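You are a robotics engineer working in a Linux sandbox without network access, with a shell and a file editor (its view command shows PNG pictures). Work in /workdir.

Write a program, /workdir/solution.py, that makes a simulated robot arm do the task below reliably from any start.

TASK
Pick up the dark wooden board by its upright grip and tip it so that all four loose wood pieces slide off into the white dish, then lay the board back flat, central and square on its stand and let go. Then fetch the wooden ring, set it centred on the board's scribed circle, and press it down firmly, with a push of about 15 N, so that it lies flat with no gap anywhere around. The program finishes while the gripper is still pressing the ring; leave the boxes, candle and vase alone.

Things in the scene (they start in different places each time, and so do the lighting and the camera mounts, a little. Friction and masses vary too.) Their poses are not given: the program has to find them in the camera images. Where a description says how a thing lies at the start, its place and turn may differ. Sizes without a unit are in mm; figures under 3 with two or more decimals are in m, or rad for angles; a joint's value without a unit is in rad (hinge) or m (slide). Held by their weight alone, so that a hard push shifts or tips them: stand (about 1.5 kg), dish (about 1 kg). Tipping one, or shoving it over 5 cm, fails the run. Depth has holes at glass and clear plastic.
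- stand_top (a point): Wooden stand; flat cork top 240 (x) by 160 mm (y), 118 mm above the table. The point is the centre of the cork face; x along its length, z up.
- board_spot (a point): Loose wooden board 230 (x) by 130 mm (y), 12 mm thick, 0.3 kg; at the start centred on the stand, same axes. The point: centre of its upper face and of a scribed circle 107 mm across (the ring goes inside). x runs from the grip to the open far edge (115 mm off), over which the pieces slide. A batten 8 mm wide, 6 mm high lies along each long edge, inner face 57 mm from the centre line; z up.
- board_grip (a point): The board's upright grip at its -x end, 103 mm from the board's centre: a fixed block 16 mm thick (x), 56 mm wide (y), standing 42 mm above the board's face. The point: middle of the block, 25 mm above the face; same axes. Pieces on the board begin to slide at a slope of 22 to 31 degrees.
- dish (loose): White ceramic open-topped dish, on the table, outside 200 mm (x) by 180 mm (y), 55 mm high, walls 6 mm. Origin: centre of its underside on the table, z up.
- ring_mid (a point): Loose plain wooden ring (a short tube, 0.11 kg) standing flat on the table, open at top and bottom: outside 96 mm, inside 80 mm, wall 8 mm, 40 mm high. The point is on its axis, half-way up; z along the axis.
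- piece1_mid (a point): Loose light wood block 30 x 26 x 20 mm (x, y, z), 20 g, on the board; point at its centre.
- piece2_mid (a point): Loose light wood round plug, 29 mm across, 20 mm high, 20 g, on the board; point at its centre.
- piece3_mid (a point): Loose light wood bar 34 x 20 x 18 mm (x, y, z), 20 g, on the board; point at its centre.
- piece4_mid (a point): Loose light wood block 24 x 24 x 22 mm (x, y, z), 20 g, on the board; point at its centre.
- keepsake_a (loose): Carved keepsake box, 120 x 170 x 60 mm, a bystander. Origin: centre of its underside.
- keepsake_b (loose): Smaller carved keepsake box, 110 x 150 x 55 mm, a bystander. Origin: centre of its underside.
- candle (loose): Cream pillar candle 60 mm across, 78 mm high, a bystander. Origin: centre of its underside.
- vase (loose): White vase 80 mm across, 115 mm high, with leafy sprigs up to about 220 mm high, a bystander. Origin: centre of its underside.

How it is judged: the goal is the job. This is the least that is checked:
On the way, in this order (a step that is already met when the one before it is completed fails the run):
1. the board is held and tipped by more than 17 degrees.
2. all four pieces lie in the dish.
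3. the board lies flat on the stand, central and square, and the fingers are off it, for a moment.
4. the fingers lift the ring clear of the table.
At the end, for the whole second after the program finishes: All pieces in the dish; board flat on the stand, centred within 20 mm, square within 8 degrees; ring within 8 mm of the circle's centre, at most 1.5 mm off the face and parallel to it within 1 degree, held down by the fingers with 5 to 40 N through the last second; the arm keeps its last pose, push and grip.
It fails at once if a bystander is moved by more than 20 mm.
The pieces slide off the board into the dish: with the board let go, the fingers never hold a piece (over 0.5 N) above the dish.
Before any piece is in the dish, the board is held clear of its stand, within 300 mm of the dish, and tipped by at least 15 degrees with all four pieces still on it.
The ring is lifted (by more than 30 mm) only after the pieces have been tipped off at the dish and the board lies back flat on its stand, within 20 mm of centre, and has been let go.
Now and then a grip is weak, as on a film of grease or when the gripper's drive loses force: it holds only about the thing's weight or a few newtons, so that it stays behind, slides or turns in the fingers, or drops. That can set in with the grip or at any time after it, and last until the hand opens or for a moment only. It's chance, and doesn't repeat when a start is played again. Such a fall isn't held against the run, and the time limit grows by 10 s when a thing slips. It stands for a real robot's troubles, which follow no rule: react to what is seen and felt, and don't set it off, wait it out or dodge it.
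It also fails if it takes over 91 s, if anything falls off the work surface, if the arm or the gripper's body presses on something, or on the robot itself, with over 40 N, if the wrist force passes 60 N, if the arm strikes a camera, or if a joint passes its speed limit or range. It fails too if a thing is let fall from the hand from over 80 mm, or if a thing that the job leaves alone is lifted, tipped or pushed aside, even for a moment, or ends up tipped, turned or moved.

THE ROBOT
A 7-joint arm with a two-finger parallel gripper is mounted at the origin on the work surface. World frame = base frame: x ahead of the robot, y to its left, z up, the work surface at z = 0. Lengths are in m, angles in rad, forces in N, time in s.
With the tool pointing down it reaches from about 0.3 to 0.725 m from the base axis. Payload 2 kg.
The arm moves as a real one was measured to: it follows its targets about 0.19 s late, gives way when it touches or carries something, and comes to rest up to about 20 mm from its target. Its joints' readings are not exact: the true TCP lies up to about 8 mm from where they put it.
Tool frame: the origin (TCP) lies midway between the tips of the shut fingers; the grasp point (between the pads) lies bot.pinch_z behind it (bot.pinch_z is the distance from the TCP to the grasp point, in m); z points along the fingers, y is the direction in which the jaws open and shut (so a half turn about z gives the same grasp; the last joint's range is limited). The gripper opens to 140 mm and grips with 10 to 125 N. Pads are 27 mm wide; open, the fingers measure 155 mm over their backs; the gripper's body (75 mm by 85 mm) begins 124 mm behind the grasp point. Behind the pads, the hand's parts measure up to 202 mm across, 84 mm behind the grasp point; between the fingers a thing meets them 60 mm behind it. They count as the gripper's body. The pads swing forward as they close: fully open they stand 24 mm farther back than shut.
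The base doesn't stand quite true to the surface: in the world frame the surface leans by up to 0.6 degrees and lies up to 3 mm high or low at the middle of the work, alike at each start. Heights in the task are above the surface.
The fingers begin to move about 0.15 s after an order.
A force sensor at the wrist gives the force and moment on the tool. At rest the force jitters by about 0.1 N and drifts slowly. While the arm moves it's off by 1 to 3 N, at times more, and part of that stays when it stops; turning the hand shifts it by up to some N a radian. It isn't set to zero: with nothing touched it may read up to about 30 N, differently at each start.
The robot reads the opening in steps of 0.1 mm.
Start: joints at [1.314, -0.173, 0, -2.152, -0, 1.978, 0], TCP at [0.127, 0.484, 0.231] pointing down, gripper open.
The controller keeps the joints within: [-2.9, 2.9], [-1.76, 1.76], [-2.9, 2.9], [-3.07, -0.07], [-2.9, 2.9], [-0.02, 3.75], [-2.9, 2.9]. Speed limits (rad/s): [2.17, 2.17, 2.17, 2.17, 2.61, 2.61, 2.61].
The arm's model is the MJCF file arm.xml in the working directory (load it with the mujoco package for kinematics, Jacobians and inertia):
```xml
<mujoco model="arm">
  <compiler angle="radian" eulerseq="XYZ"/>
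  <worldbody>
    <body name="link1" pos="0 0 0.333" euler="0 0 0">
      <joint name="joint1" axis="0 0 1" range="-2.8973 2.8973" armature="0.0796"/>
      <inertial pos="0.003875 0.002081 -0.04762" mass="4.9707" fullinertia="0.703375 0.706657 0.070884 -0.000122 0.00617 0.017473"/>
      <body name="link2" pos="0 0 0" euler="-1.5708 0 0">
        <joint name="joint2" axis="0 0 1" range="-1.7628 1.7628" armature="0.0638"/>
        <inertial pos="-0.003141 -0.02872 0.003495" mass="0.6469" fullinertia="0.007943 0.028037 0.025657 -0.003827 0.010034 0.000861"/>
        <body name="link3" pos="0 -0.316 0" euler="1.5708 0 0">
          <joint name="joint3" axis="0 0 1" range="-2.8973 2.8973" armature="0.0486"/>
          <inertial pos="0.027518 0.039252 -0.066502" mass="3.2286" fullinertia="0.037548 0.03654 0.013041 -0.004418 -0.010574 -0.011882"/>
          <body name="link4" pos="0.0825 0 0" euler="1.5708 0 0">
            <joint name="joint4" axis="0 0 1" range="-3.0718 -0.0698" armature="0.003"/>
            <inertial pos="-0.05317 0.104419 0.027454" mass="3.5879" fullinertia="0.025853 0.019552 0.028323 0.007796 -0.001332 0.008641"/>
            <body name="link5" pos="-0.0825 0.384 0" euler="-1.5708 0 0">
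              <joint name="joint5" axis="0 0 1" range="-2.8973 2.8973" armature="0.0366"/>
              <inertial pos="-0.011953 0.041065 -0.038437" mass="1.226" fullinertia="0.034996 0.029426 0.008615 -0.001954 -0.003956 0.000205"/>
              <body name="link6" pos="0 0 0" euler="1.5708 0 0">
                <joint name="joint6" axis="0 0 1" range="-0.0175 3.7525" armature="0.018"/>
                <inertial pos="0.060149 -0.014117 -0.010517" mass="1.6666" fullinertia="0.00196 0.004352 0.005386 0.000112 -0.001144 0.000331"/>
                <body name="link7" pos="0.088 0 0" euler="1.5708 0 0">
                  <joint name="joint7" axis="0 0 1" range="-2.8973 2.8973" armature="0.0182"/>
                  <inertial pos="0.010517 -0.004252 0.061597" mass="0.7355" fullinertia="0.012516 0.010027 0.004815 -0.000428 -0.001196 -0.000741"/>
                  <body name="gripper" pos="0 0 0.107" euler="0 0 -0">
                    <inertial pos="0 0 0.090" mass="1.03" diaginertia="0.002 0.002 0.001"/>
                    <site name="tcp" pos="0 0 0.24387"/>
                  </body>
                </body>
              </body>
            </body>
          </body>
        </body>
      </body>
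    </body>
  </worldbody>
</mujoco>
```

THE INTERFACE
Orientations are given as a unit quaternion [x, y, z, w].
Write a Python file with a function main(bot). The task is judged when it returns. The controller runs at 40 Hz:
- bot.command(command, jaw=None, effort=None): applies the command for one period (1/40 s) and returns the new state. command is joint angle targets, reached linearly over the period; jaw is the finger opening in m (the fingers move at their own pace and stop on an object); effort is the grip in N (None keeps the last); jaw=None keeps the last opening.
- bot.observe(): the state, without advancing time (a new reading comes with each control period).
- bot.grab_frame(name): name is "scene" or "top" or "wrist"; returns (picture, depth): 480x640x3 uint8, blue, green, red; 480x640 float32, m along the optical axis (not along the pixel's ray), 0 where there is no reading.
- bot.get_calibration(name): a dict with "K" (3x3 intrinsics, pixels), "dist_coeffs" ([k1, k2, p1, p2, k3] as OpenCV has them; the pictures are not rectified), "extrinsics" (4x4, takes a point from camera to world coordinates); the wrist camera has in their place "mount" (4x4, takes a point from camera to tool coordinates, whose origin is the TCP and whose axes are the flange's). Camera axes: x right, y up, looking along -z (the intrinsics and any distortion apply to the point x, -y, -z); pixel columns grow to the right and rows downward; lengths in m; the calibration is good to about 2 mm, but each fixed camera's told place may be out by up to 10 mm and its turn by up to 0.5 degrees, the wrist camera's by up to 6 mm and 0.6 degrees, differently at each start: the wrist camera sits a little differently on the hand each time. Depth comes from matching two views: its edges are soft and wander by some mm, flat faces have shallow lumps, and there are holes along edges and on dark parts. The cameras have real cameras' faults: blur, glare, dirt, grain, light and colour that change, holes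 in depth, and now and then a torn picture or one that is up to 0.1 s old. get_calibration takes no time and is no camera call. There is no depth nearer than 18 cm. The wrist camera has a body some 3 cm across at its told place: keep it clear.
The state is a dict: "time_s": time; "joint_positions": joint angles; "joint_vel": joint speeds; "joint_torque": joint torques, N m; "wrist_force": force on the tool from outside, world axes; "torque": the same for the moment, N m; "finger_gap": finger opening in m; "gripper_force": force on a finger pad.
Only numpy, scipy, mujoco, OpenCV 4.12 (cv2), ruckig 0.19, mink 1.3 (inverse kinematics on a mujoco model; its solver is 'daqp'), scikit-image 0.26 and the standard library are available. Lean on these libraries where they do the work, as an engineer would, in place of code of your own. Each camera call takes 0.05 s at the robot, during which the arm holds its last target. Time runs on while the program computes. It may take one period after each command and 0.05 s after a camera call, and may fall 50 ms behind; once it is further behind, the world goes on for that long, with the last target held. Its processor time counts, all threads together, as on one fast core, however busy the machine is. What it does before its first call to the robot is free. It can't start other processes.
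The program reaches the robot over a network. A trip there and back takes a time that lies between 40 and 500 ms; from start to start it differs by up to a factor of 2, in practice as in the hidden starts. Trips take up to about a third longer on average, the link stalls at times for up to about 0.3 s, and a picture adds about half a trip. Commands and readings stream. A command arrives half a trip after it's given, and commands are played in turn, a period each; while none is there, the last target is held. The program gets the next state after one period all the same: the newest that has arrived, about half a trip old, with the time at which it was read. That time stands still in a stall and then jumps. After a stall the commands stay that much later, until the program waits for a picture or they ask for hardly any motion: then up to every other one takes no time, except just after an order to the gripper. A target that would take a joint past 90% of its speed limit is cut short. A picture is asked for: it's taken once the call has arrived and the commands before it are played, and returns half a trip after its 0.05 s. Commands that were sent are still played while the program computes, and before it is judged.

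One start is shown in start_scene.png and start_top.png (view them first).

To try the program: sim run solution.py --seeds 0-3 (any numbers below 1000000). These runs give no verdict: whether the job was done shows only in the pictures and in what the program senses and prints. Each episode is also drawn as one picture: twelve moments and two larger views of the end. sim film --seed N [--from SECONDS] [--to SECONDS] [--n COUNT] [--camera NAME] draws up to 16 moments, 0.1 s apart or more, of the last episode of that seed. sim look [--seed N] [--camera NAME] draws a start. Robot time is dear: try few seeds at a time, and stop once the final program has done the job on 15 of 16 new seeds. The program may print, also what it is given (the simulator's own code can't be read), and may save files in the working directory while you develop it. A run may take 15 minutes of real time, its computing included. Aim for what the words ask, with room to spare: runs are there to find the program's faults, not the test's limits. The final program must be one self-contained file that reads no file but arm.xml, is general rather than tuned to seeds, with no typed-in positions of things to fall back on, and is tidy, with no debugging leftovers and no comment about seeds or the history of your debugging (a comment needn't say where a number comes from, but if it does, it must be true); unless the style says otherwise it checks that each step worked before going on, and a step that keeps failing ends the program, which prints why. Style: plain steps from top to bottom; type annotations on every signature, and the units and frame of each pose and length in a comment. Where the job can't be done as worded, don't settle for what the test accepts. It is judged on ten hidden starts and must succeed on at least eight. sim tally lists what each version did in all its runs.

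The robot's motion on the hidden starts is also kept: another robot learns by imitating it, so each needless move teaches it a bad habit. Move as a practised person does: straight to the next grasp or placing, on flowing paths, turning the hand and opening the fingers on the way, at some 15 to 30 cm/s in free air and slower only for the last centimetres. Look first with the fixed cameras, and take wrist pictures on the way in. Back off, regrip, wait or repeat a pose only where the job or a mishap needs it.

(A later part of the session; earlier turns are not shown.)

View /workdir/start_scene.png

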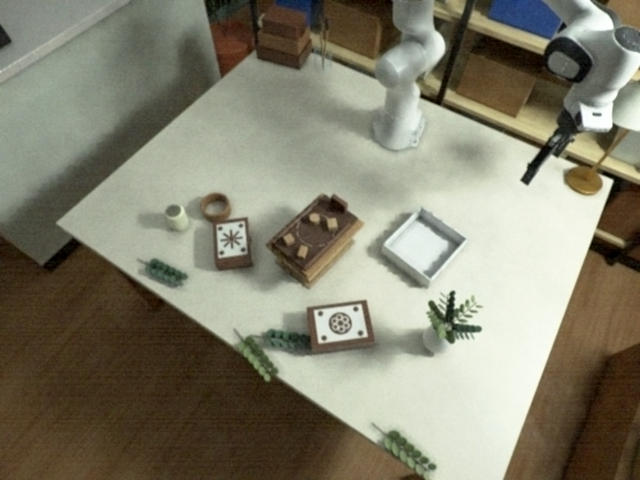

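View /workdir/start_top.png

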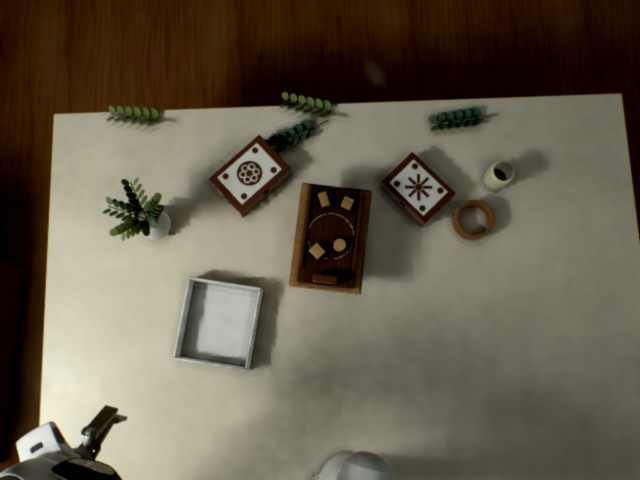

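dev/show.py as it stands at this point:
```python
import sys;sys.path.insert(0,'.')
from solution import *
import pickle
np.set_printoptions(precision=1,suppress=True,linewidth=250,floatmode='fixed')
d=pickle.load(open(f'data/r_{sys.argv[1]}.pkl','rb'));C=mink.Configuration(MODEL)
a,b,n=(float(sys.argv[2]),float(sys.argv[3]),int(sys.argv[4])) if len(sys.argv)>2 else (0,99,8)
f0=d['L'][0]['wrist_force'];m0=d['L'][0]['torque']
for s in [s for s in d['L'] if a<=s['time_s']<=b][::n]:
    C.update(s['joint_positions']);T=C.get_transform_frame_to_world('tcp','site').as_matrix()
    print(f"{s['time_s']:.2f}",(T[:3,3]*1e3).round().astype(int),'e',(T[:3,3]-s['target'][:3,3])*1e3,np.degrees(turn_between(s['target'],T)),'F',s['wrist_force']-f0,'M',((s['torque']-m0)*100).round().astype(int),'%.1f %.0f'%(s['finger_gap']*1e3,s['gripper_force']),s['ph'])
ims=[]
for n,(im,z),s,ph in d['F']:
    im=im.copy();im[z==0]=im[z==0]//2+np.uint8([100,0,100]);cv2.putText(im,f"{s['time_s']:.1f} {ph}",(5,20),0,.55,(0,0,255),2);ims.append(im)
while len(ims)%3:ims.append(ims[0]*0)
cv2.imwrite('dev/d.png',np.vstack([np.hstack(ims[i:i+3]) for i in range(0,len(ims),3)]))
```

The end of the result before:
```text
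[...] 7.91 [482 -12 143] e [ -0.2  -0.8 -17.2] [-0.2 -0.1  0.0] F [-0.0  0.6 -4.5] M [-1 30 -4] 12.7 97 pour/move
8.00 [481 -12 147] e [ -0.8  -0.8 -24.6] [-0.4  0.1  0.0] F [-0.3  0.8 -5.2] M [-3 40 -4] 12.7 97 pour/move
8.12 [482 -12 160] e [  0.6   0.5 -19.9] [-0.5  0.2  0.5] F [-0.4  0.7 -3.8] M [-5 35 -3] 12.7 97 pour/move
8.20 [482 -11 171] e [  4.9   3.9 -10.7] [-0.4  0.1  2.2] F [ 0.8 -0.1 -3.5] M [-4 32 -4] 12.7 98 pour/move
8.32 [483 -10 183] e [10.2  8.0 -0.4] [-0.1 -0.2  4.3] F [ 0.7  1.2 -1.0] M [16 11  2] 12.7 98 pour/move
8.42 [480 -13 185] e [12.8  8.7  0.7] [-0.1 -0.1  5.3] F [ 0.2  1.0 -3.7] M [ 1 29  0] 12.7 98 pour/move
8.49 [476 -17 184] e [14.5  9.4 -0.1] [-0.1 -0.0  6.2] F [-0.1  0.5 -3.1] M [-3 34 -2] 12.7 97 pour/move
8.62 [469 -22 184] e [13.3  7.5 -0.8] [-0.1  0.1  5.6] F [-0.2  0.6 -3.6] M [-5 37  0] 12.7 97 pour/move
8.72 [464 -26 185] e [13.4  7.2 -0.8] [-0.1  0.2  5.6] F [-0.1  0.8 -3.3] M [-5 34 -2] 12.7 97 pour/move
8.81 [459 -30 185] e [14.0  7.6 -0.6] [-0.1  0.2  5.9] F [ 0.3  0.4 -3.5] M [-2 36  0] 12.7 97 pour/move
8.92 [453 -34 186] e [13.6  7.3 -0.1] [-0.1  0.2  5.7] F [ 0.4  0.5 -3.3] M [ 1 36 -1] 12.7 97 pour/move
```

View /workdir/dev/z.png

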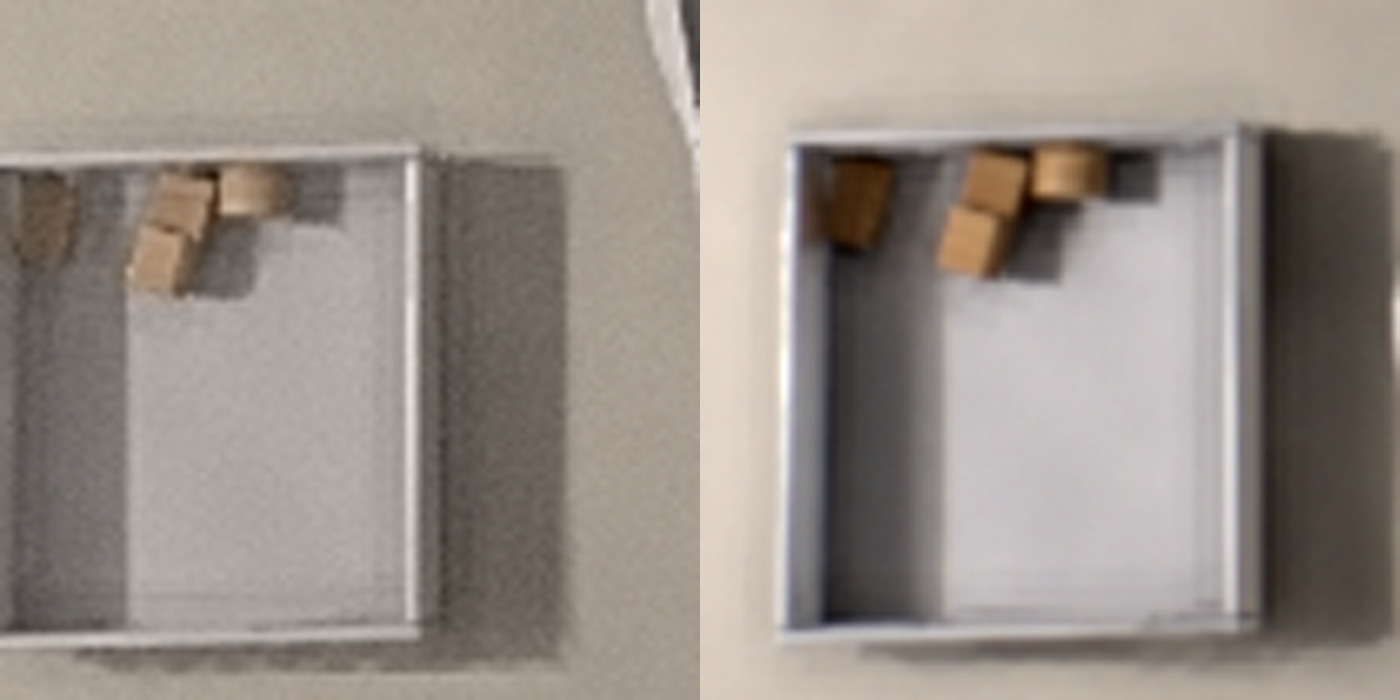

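```bash
cd /workdir; python dev/show.py 67006 21 33 4 | cut -c1-160
```

```text
21.00 [528 277  15] e [-0.5 -0.2  3.0] [0.0 0.1 0.1] F [-0.1  0.2 -0.7] M [ 2  1 -3] 124.0 0 take_ring/move
21.11 [529 277  13] e [-0.2 -0.1  0.5] [0.1 0.1 0.0] F [-0.1  0.5 -0.3] M [ 2  2 -3] 124.0 0 take_ring/grip
21.21 [529 277  12] e [-0.1  0.0  0.2] [0.1 0.0 0.0] F [-0.1  0.5 -0.1] M [ 3  2 -3] 124.0 0 take_ring/grip
21.32 [529 277  12] e [-0.0  0.1  0.3] [0.1 0.0 0.0] F [-0.2  0.6 -0.1] M [ 3  2 -2] 124.0 0 take_ring/grip/hold
21.42 [529 277  12] e [-0.0  0.0  0.3] [0.1 0.0 0.0] F [-0.1  0.6 -0.4] M [ 4  0 -3] 120.0 0 take_ring/grip/hold
21.52 [529 277  12] e [-0.0  0.0  0.2] [0.1 0.0 0.0] F [-0.2  0.5 -0.2] M [ 3  2 -3] 98.8 0 take_ring/grip/hold
21.61 [530 278  13] e [0.6 0.4 1.2] [ 0.1 -0.1  0.0] F [-0.5  0.4  3.5] M [-7 41 -1] 93.8 64 bring_ring/move
21.72 [530 278  13] e [ 0.6  0.4 -0.1] [ 0.1 -0.1  0.0] F [-0.5  0.3  4.6] M [-6 40 -2] 93.8 64 bring_ring/move
21.82 [530 278  13] e [ 0.6  0.4 -5.0] [ 0.1 -0.1  0.0] F [-0.4  0.3  4.6] M [-7 40 -1] 93.8 64 bring_ring/move
21.91 [530 278  13] e [ 0.7  0.4 -6.6] [ 0.1 -0.1  0.0] F [-0.3  0.4  3.3] M [-2 31 -2] 93.8 64 bring_ring/move
22.02 [529 278  14] e [ 0.6  0.3 -6.0] [ 0.1 -0.1  0.0] F [-0.1  0.4 -1.9] M [ 2 -1 -3] 93.8 64 find_ring/let_go/hold
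22.11 [528 277  17] e [-0.5 -0.3 -3.4] [0.0 0.1 0.0] F [-0.0  0.4 -0.7] M [ 2  4 -3] 93.8 64 find_ring/let_go/hold
22.22 [528 277  18] e [-0.8 -0.5 -2.2] [0.0 0.1 0.0] F [-0.1  0.8 -1.5] M [ 5 -3 -2] 93.8 64 find_ring/let_go/hold
22.32 [528 277  18] e [-1.3 -0.8 -1.7] [-0.0  0.2  0.0] F [-0.4  0.5 -1.3] M [ 3  3 -2] 93.8 64 find_ring/let_go/move
22.42 [527 277  18] e [-1.4 -0.9  2.5] [-0.1  0.2  0.0] F [-0.1  0.6 -1.2] M [ 4  1 -4] 93.8 64 find_ring/let_go/move
22.52 [527 276  18] e [-1.5 -0.9  9.1] [-0.1  0.2  0.0] F [-0.1  0.4 -0.8] M [ 3  2 -3] 93.8 64 find_ring/let_go/move
22.62 [528 277  15] e [-1.3 -0.8 11.2] [-0.1  0.2  0.0] F [-0.0  0.6  0.0] M [ 4  0 -3] 93.8 64 find_ring/let_go/move
22.72 [529 277  13] e [ 0.0 -0.0 10.5] [ 0.0 -0.0  0.0] F [-2.5 -0.9  8.4] M [-31 117   0] 93.7 65 find_ring/let_go/move
22.81 [529 277  13] e [ 0.0 -0.0 10.2] [ 0.0 -0.0  0.0] F [-2.2 -0.7 10.3] M [-38 116   0] 93.7 66 find_ring/let_go/move
22.92 [529 277  13] e [ 0.0 -0.0  7.2] [ 0.0 -0.0  0.0] F [-2.2 -0.5 10.2] M [-39 116   0] 93.7 66 find_ring/let_go/move
23.02 [529 277  13] e [ 0.0 -0.0  2.3] [ 0.0 -0.0  0.0] F [-1.9 -0.6  9.3] M [-34 109   0] 93.7 66 find_ring/let_go/move
23.12 [529 277  14] e [0.0 0.0 0.5] [ 0.0 -0.0  0.0] F [-0.5  0.6  1.0] M [ 7 18 -3] 93.7 65 find_ring/let_go/move
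23.21 [529 277  14] e [0.0 0.0 0.3] [ 0.0 -0.0  0.0] F [0.1 0.7 0.0] M [12 -1 -4] 93.7 65 find_ring/let_go/move
23.32 [529 277  14] e [-0.0 -0.0  0.2] [-0.0  0.0 -0.0] F [0.1 0.7 0.2] M [ 9 -3 -3] 93.7 65 find_ring/let_go/release/hold
23.42 [529 277  14] e [-0.0 -0.0  0.2] [-0.0  0.0 -0.0] F [0.2 0.6 0.2] M [ 9 -3 -4] 93.7 65 find_ring/let_go/release/hold
23.52 [529 277  13] e [-0.1 -0.1  0.2] [-0.0  0.0 -0.0] F [-0.2  0.4 -0.2] M [ 2  4 -3] 99.7 0 find_ring/let_go/release/hold
23.61 [529 277  13] e [-0.3 -0.2  0.1] [-0.0  0.1 -0.0] F [-0.2  0.3  0.3] M [ 1  5 -4] 121.9 0 find_ring/move
23.71 [529 277  13] e [-0.4 -0.2 -1.2] [-0.1  0.1 -0.0] F [0.0 0.4 0.4] M [ 5  0 -2] 124.0 0 find_ring/move
23.82 [529 277  13] e [-0.4 -0.2 -7.4] [-0.1  0.0 -0.0] F [-0.3  0.5  0.0] M [ 2  2 -3] 124.0 0 find_ring/move
23.91 [529 277  14] e [ -0.4  -0.2 -19.9] [-0.3 -0.1 -0.0] F [-0.1  0.6 -0.4] M [ 4  0 -3] 124.0 0 find_ring/move
24.02 [528 277  17] e [ -0.5  -0.2 -32.5] [-0.5 -0.2  0.0] F [-0.4  0.6 -1.6] M [ 0  4 -4] 124.0 0 find_ring/move
24.12 [529 278  28] e [  0.0   1.0 -36.4] [-0.5 -0.1  0.0] F [-1.3  0.4 -1.3] M [ 3  2 -2] 124.0 0 find_ring/move
24.22 [530 280  45] e [  1.2   2.5 -29.1] [-0.4 -0.1  0.0] F [ 0.2  0.7 -1.2] M [ 6  0 -3] 124.0 0 find_ring/move
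24.31 [531 280  61] e [  2.0   2.8 -16.9] [-0.2 -0.1  0.0] F [-0.1  0.9  1.5] M [ 3 -2 -3] 124.0 0 find_ring/move
24.42 [531 280  74] e [ 2.3  2.3 -4.3] [-0.0 -0.1  0.0] F [0.1 0.4 1.1] M [ 1 -1 -3] 124.0 0 find_ring/move
24.50 [531 279  78] e [ 2.0  1.7 -0.1] [-0.0 -0.0 -0.0] F [0.1 0.3 0.7] M [-1  1 -3] 124.0 0 find_ring/look/hold
24.82 [530 279  79] e [1.8 1.3 0.8] [-0.0  0.0  0.0] F [-0.1  0.5 -0.3] M [ 0  0 -3] 124.0 0 reach_for_ring/move
24.92 [530 279  79] e [2.8 1.2 2.1] [-0.0  0.0  0.0] F [-0.1  0.5 -0.1] M [-1  1 -3] 124.0 0 reach_for_ring/move
25.02 [530 279  78] e [2.8 1.1 2.2] [-0.0  0.0  0.0] F [0.0 0.6 0.5] M [ 1 -3 -3] 124.0 0 reach_for_ring/move
25.36 [528 277  74] e [ 0.2 -0.2 -2.0] [-0.0  0.1  0.0] F [-0.1  0.5  0.1] M [ 0  0 -3] 124.0 0 take_ring/move
25.47 [528 277  74] e [ 0.0 -0.2  1.4] [0.1 0.1 0.0] F [-0.1  0.5  0.2] M [-1  0 -2] 124.0 0 take_ring/move
25.52 [528 277  74] e [ 0.0 -0.1 10.8] [0.4 0.2 0.0] F [0.1 0.4 0.4] M [ 0  0 -3] 124.0 0 take_ring/move
25.66 [527 277  72] e [-0.4 -0.2 22.2] [ 0.6  0.3 -0.0] F [0.1 0.5 1.4] M [ 4  4 -3] 124.0 0 take_ring/move
25.76 [527 276  66] e [-0.8 -1.1 29.2] [ 0.6  0.2 -0.0] F [-0.4 -0.1  1.0] M [-2  0 -3] 124.0 0 take_ring/move
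25.87 [526 276  54] e [-1.3 -1.1 27.2] [0.4 0.1 0.0] F [-0.5  0.5  0.5] M [ 1  2 -2] 124.0 0 take_ring/move
25.97 [526 276  40] e [-1.9 -0.7 21.1] [0.2 0.1 0.0] F [ 0.0  1.0 -0.0] M [ 3  2 -2] 124.0 0 take_ring/move
26.06 [526 276  29] e [-2.1 -0.5 15.4] [0.1 0.1 0.0] F [ 0.1  0.2 -0.3] M [ 3  3 -3] 124.0 0 take_ring/move
26.07 [526 276  28] e [-2.1 -0.5 17.1] [0.1 0.1 0.0] F [-0.0  0.5 -0.7] M [ 2  3 -2] 124.0 0 take_ring/move
26.27 [526 276  15] e [-1.5 -0.2  4.1] [0.1 0.0 0.0] F [ 0.2  0.8 -0.6] M [ 4  0 -3] 124.0 0 take_ring/move
26.35 [526 276  12] e [-1.4 -0.1  1.5] [0.1 0.0 0.0] F [ 0.2  0.5 -0.3] M [ 4  2 -2] 124.0 0 take_ring/grip
26.47 [526 277  11] e [-1.3 -0.1  0.5] [0.1 0.0 0.0] F [0.1 0.7 0.1] M [ 4  1 -2] 124.0 0 take_ring/grip
26.57 [527 277  11] e [-1.1  0.0  0.5] [0.1 0.0 0.0] F [0.0 0.6 0.2] M [ 2  2 -3] 124.0 0 take_ring/grip/hold
26.66 [527 277  11] e [-1.1 -0.0  0.5] [0.1 0.0 0.0] F [0.1 0.6 0.2] M [ 3  1 -5] 124.0 0 take_ring/grip/hold
26.77 [527 277  11] e [-1.1 -0.0  0.4] [0.1 0.0 0.0] F [-0.2  0.7 -0.2] M [ 3 -1 -4] 116.3 0 take_ring/grip/hold
26.86 [527 277  11] e [-0.8  0.1  0.3] [ 0.1 -0.0  0.0] F [-1.3  0.5  4.8] M [-11  96   1] 97.5 2 take_ring/grip/hold
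26.95 [528 277  12] e [-0.0  0.4  1.3] [ 0.2 -0.2  0.0] F [-0.3  0.5  5.5] M [-6 43 -2] 93.9 63 bring_ring/move
27.07 [528 277  12] e [-0.0  0.4 -0.9] [ 0.2 -0.2  0.0] F [0.3 0.5 1.8] M [ 7  0 24] 93.8 55 bring_ring/move
27.15 [528 277  12] e [-0.0  0.3 -8.9] [ 0.1 -0.2 -0.0] F [-0.4  0.5  1.5] M [ 0 20 -1] 92.7 46 bring_ring/move
27.26 [528 277  12] e [ -0.1   0.3 -23.7] [ 0.1 -0.2 -0.0] F [-0.2  0.7  0.7] M [ 6  1 -4] 93.3 28 bring_ring/move
27.35 [528 277  12] e [ -0.1   0.3 -37.4] [ 0.1 -0.2 -0.0] F [ 0.1  0.9 -0.8] M [ 7 -5 -4] 93.3 27 bring_ring/move
27.46 [527 276  14] e [ -1.2  -0.4 -38.0] [ 0.0  0.0 -0.0] F [-0.2  0.1 -2.8] M [ 4  4 -3] 93.3 27 bring_ring/move
27.54 [526 276  22] e [ -1.3  -0.7 -30.1] [-0.1  0.2 -0.0] F [-0.6 -0.2 -3.3] M [ 2  6 -4] 93.3 27 find_ring/let_go/hold
27.67 [529 277  42] e [ 1.2  0.3 -9.5] [-0.2  0.2 -0.1] F [0.1 0.8 0.5] M [ 5 -1 -2] 93.3 27 find_ring/let_go/hold
27.77 [531 278  52] e [2.8 0.9 0.5] [-0.1 -0.0 -0.1] F [0.3 0.8 0.9] M [ 8 -3 -3] 93.3 27 find_ring/let_go/hold
27.86 [530 277  53] e [2.5 0.8 1.2] [-0.1  0.0 -0.1] F [-0.3  0.6 -1.8] M [ 4  1 -3] 93.3 27 find_ring/let_go/move
27.96 [530 277  53] e [1.9 0.4 4.3] [-0.2  0.1 -0.1] F [-0.4  0.4 -1.5] M [ 4  1 -3] 93.3 27 find_ring/let_go/move
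28.07 [529 277  53] e [ 1.8  0.4 11.4] [-0.2  0.1 -0.1] F [-0.1  0.5 -1.3] M [ 6  0 -4] 93.3 27 find_ring/let_go/move
28.16 [529 277  52] e [ 1.6  0.3 19.1] [-0.2  0.2 -0.1] F [ 0.1  0.5 -0.1] M [ 5 -2 -3] 93.3 27 find_ring/let_go/move
28.27 [530 277  47] e [ 1.9  0.6 21.6] [-0.1  0.1 -0.1] F [ 0.5  0.8 -0.3] M [ 6 -5 -3] 93.3 27 find_ring/let_go/move
28.37 [528 277  36] e [ 0.7  0.1 19.1] [-0.1  0.2 -0.1] F [ 0.5  0.2 -1.3] M [ 5  1 -3] 93.3 27 find_ring/let_go/move
28.44 [527 276  28] e [-0.5 -0.3 18.9] [-0.2  0.2 -0.1] F [-0.2  0.2 -1.0] M [ 1  4 -2] 93.3 27 find_ring/let_go/move
28.55 [526 276  18] e [-1.4 -0.6 14.4] [-0.2  0.3 -0.0] F [-0.4 -0.1 -2.1] M [ 4  2 -2] 93.3 27 find_ring/let_go/move
28.66 [526 276  10] e [-1.4 -0.4  7.3] [-0.1  0.3 -0.0] F [-1.2  0.2  2.0] M [-5 23 -3] 93.5 26 find_ring/let_go/move
28.77 [527 277   6] e [-0.7  0.1  2.8] [-0.1  0.2 -0.0] F [-1.4  0.2  2.5] M [-3 22 -4] 93.6 27 find_ring/let_go/release/hold
28.87 [527 277   5] e [-0.3  0.3  2.1] [-0.0  0.1  0.0] F [-0.4  0.2  0.4] M [-3 16 -2] 93.6 27 find_ring/let_go/release/hold
28.96 [527 277   5] e [-0.3  0.3  2.1] [-0.0  0.1  0.0] F [-0.5  0.4  1.2] M [-6 17 -3] 93.6 27 find_ring/let_go/release/hold
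29.06 [527 277   5] e [-0.2  0.4  1.8] [-0.0  0.1  0.0] F [-0.1  0.6  0.6] M [ 4  1 -2] 105.5 0 find_ring/let_go/release/hold
29.17 [527 277   3] e [-0.2  0.4  0.4] [-0.0  0.1  0.0] F [-0.0  0.3  0.2] M [ 4  1 -3] 123.8 0 find_ring/move
29.27 [527 277   2] e [-0.4  0.3 -2.8] [-0.1  0.1  0.0] F [-0.0  0.3  0.2] M [ 4  2 -4] 124.0 0 find_ring/move
29.36 [527 277   2] e [ -0.5   0.3 -11.2] [-0.2  0.1  0.0] F [-0.1  0.5  0.1] M [ 4  0 -3] 124.0 0 find_ring/move
29.47 [527 277   2] e [ -0.5   0.3 -25.2] [-0.4  0.0  0.0] F [ 0.1  0.3 -0.1] M [ 4  1 -3] 124.0 0 find_ring/move
29.54 [527 277   3] e [ -0.4   0.3 -40.3] [-0.6 -0.1  0.0] F [-0.3  0.2 -1.3] M [ 4  0 -3] 124.0 0 find_ring/move
29.67 [527 277  13] e [ -0.9   0.7 -43.4] [-0.7 -0.1  0.0] F [-0.8  0.2 -1.5] M [ 1  5 -4] 124.0 0 find_ring/move
29.77 [528 278  30] e [  0.3   1.8 -34.6] [-0.5 -0.0  0.0] F [-0.4  0.2  0.2] M [ 5  2 -3] 124.0 0 find_ring/move
29.86 [530 279  47] e [  2.1   2.4 -20.7] [-0.3 -0.1  0.0] F [-0.6 -0.0  0.9] M [ 3 -2 -3] 124.0 0 find_ring/move
29.96 [530 279  60] e [ 2.8  2.0 -7.3] [-0.1 -0.1 -0.0] F [0.1 1.2 1.2] M [ 2 -2 -2] 124.0 0 find_ring/move
30.06 [530 278  67] e [ 2.5  1.4 -0.9] [-0.0 -0.1 -0.0] F [-0.2  0.8  1.0] M [-2  2 -3] 124.0 0 find_ring/look/hold
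30.42 [530 278  68] e [ 1.9  1.0 -0.4] [-0.1  0.0  0.0] F [ 0.0  0.4 -0.1] M [ 1  1 -2] 124.0 0 reach_for_ring/move
30.52 [530 278  68] e [ 2.0  0.7 -3.3] [-0.1  0.0  0.0] F [-0.0  0.7  0.0] M [ 2 -1 -3] 124.0 0 reach_for_ring/move
30.62 [530 278  68] e [ 2.1  0.3 -7.1] [-0.0  0.0  0.0] F [0.1 0.6 0.1] M [ 0  0 -3] 124.0 0 reach_for_ring/move
30.72 [529 278  69] e [ 1.9  0.1 -7.2] [-0.0  0.0 -0.0] F [ 0.1  0.6 -0.7] M [ 0 -2 -2] 124.0 0 reach_for_ring/move
30.82 [529 277  73] e [ 1.2 -0.3 -3.5] [-0.0  0.1 -0.0] F [0.5 0.6 0.6] M [ 1  1 -1] 124.0 0 reach_for_ring/look/hold
31.14 [528 277  76] e [ 1.0 -0.3 -0.6] [-0.0  0.0 -0.0] F [-0.1  0.6 -0.1] M [ 0  0 -4] 124.0 0 take_ring/move
31.25 [528 277  76] e [ 0.9 -0.3  0.7] [ 0.0  0.1 -0.0] F [-0.1  0.6 -0.0] M [-2  0 -3] 124.0 0 take_ring/move
31.35 [528 277  75] e [ 0.9 -0.1  6.8] [ 0.2  0.1 -0.0] F [-0.2  0.6 -0.0] M [-1  0 -3] 124.0 0 take_ring/move
31.43 [528 277  75] e [ 0.9  0.1 18.6] [ 0.5  0.2 -0.0] F [-0.1  0.7  0.0] M [ 1  0 -5] 124.0 0 take_ring/move
31.55 [529 277  72] e [ 0.9  0.2 29.2] [ 0.7  0.2 -0.0] F [0.4 0.5 1.8] M [ 1 -4 -2] 124.0 0 take_ring/move
31.65 [527 276  61] e [-0.4 -0.5 29.4] [ 0.5  0.1 -0.0] F [0.6 1.5 0.4] M [ 1  1 -4] 124.0 0 take_ring/move
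31.75 [525 276  46] e [-2.3 -0.7 22.5] [0.3 0.1 0.0] F [-1.1  1.2 -0.2] M [ 1  3 -3] 124.0 0 take_ring/move
31.85 [524 276  32] e [-3.4 -0.7 15.0] [0.1 0.1 0.0] F [-0.5  0.6 -0.9] M [ 2  3 -3] 124.0 0 take_ring/move
31.94 [524 276  24] e [-3.4 -0.7 10.0] [0.1 0.1 0.0] F [-0.0  0.3  0.1] M [ 1  1 -3] 124.0 0 take_ring/move
32.04 [525 276  18] e [-2.9 -0.4  5.2] [0.1 0.1 0.0] F [ 0.2  0.8 -0.1] M [ 3  0 -3] 124.0 0 take_ring/move
32.15 [525 276  14] e [-2.6 -0.2  1.6] [0.1 0.1 0.1] F [ 0.0  0.9 -0.4] M [ 3  1 -3] 124.0 0 take_ring/move
32.23 [525 276  13] e [-2.5 -0.2  0.5] [0.1 0.1 0.0] F [-0.2  0.6 -0.3] M [ 2  1 -4] 124.0 0 take_ring/grip
32.35 [525 276  13] e [-2.4 -0.2  0.4] [0.1 0.0 0.0] F [-0.2  0.6  0.0] M [ 5  0 -3] 124.0 0 take_ring/grip
32.45 [525 276  13] e [-2.4 -0.2  0.4] [0.1 0.0 0.0] F [-0.1  0.7 -0.0] M [ 4  0 -3] 118.2 0 take_ring/grip/hold
32.55 [525 276  12] e [-2.3 -0.2  0.3] [0.1 0.0 0.0] F [1.7 1.1 0.7] M [ 20 -57  -4] 97.5 0 take_ring/grip/hold
32.65 [527 277  13] e [-1.2  0.3  1.1] [ 0.1 -0.1  0.1] F [1.2 0.8 0.8] M [ 12 -34  -4] 91.9 64 bring_ring/move
32.75 [527 277  13] e [-1.1  0.4 -0.1] [ 0.2 -0.2  0.1] F [-0.1  0.4  1.9] M [-5 10 -2] 91.9 64 bring_ring/move
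32.84 [527 277  13] e [-1.1  0.4 -6.3] [ 0.2 -0.2  0.1] F [-0.1  0.3  2.1] M [-2 13 -3] 91.9 64 bring_ring/move
32.94 [527 277  13] e [ -1.1   0.4 -19.4] [ 0.2 -0.2  0.1] F [-0.2  0.5  0.5] M [-4  9 -3] 91.9 64 bring_ring/move
```

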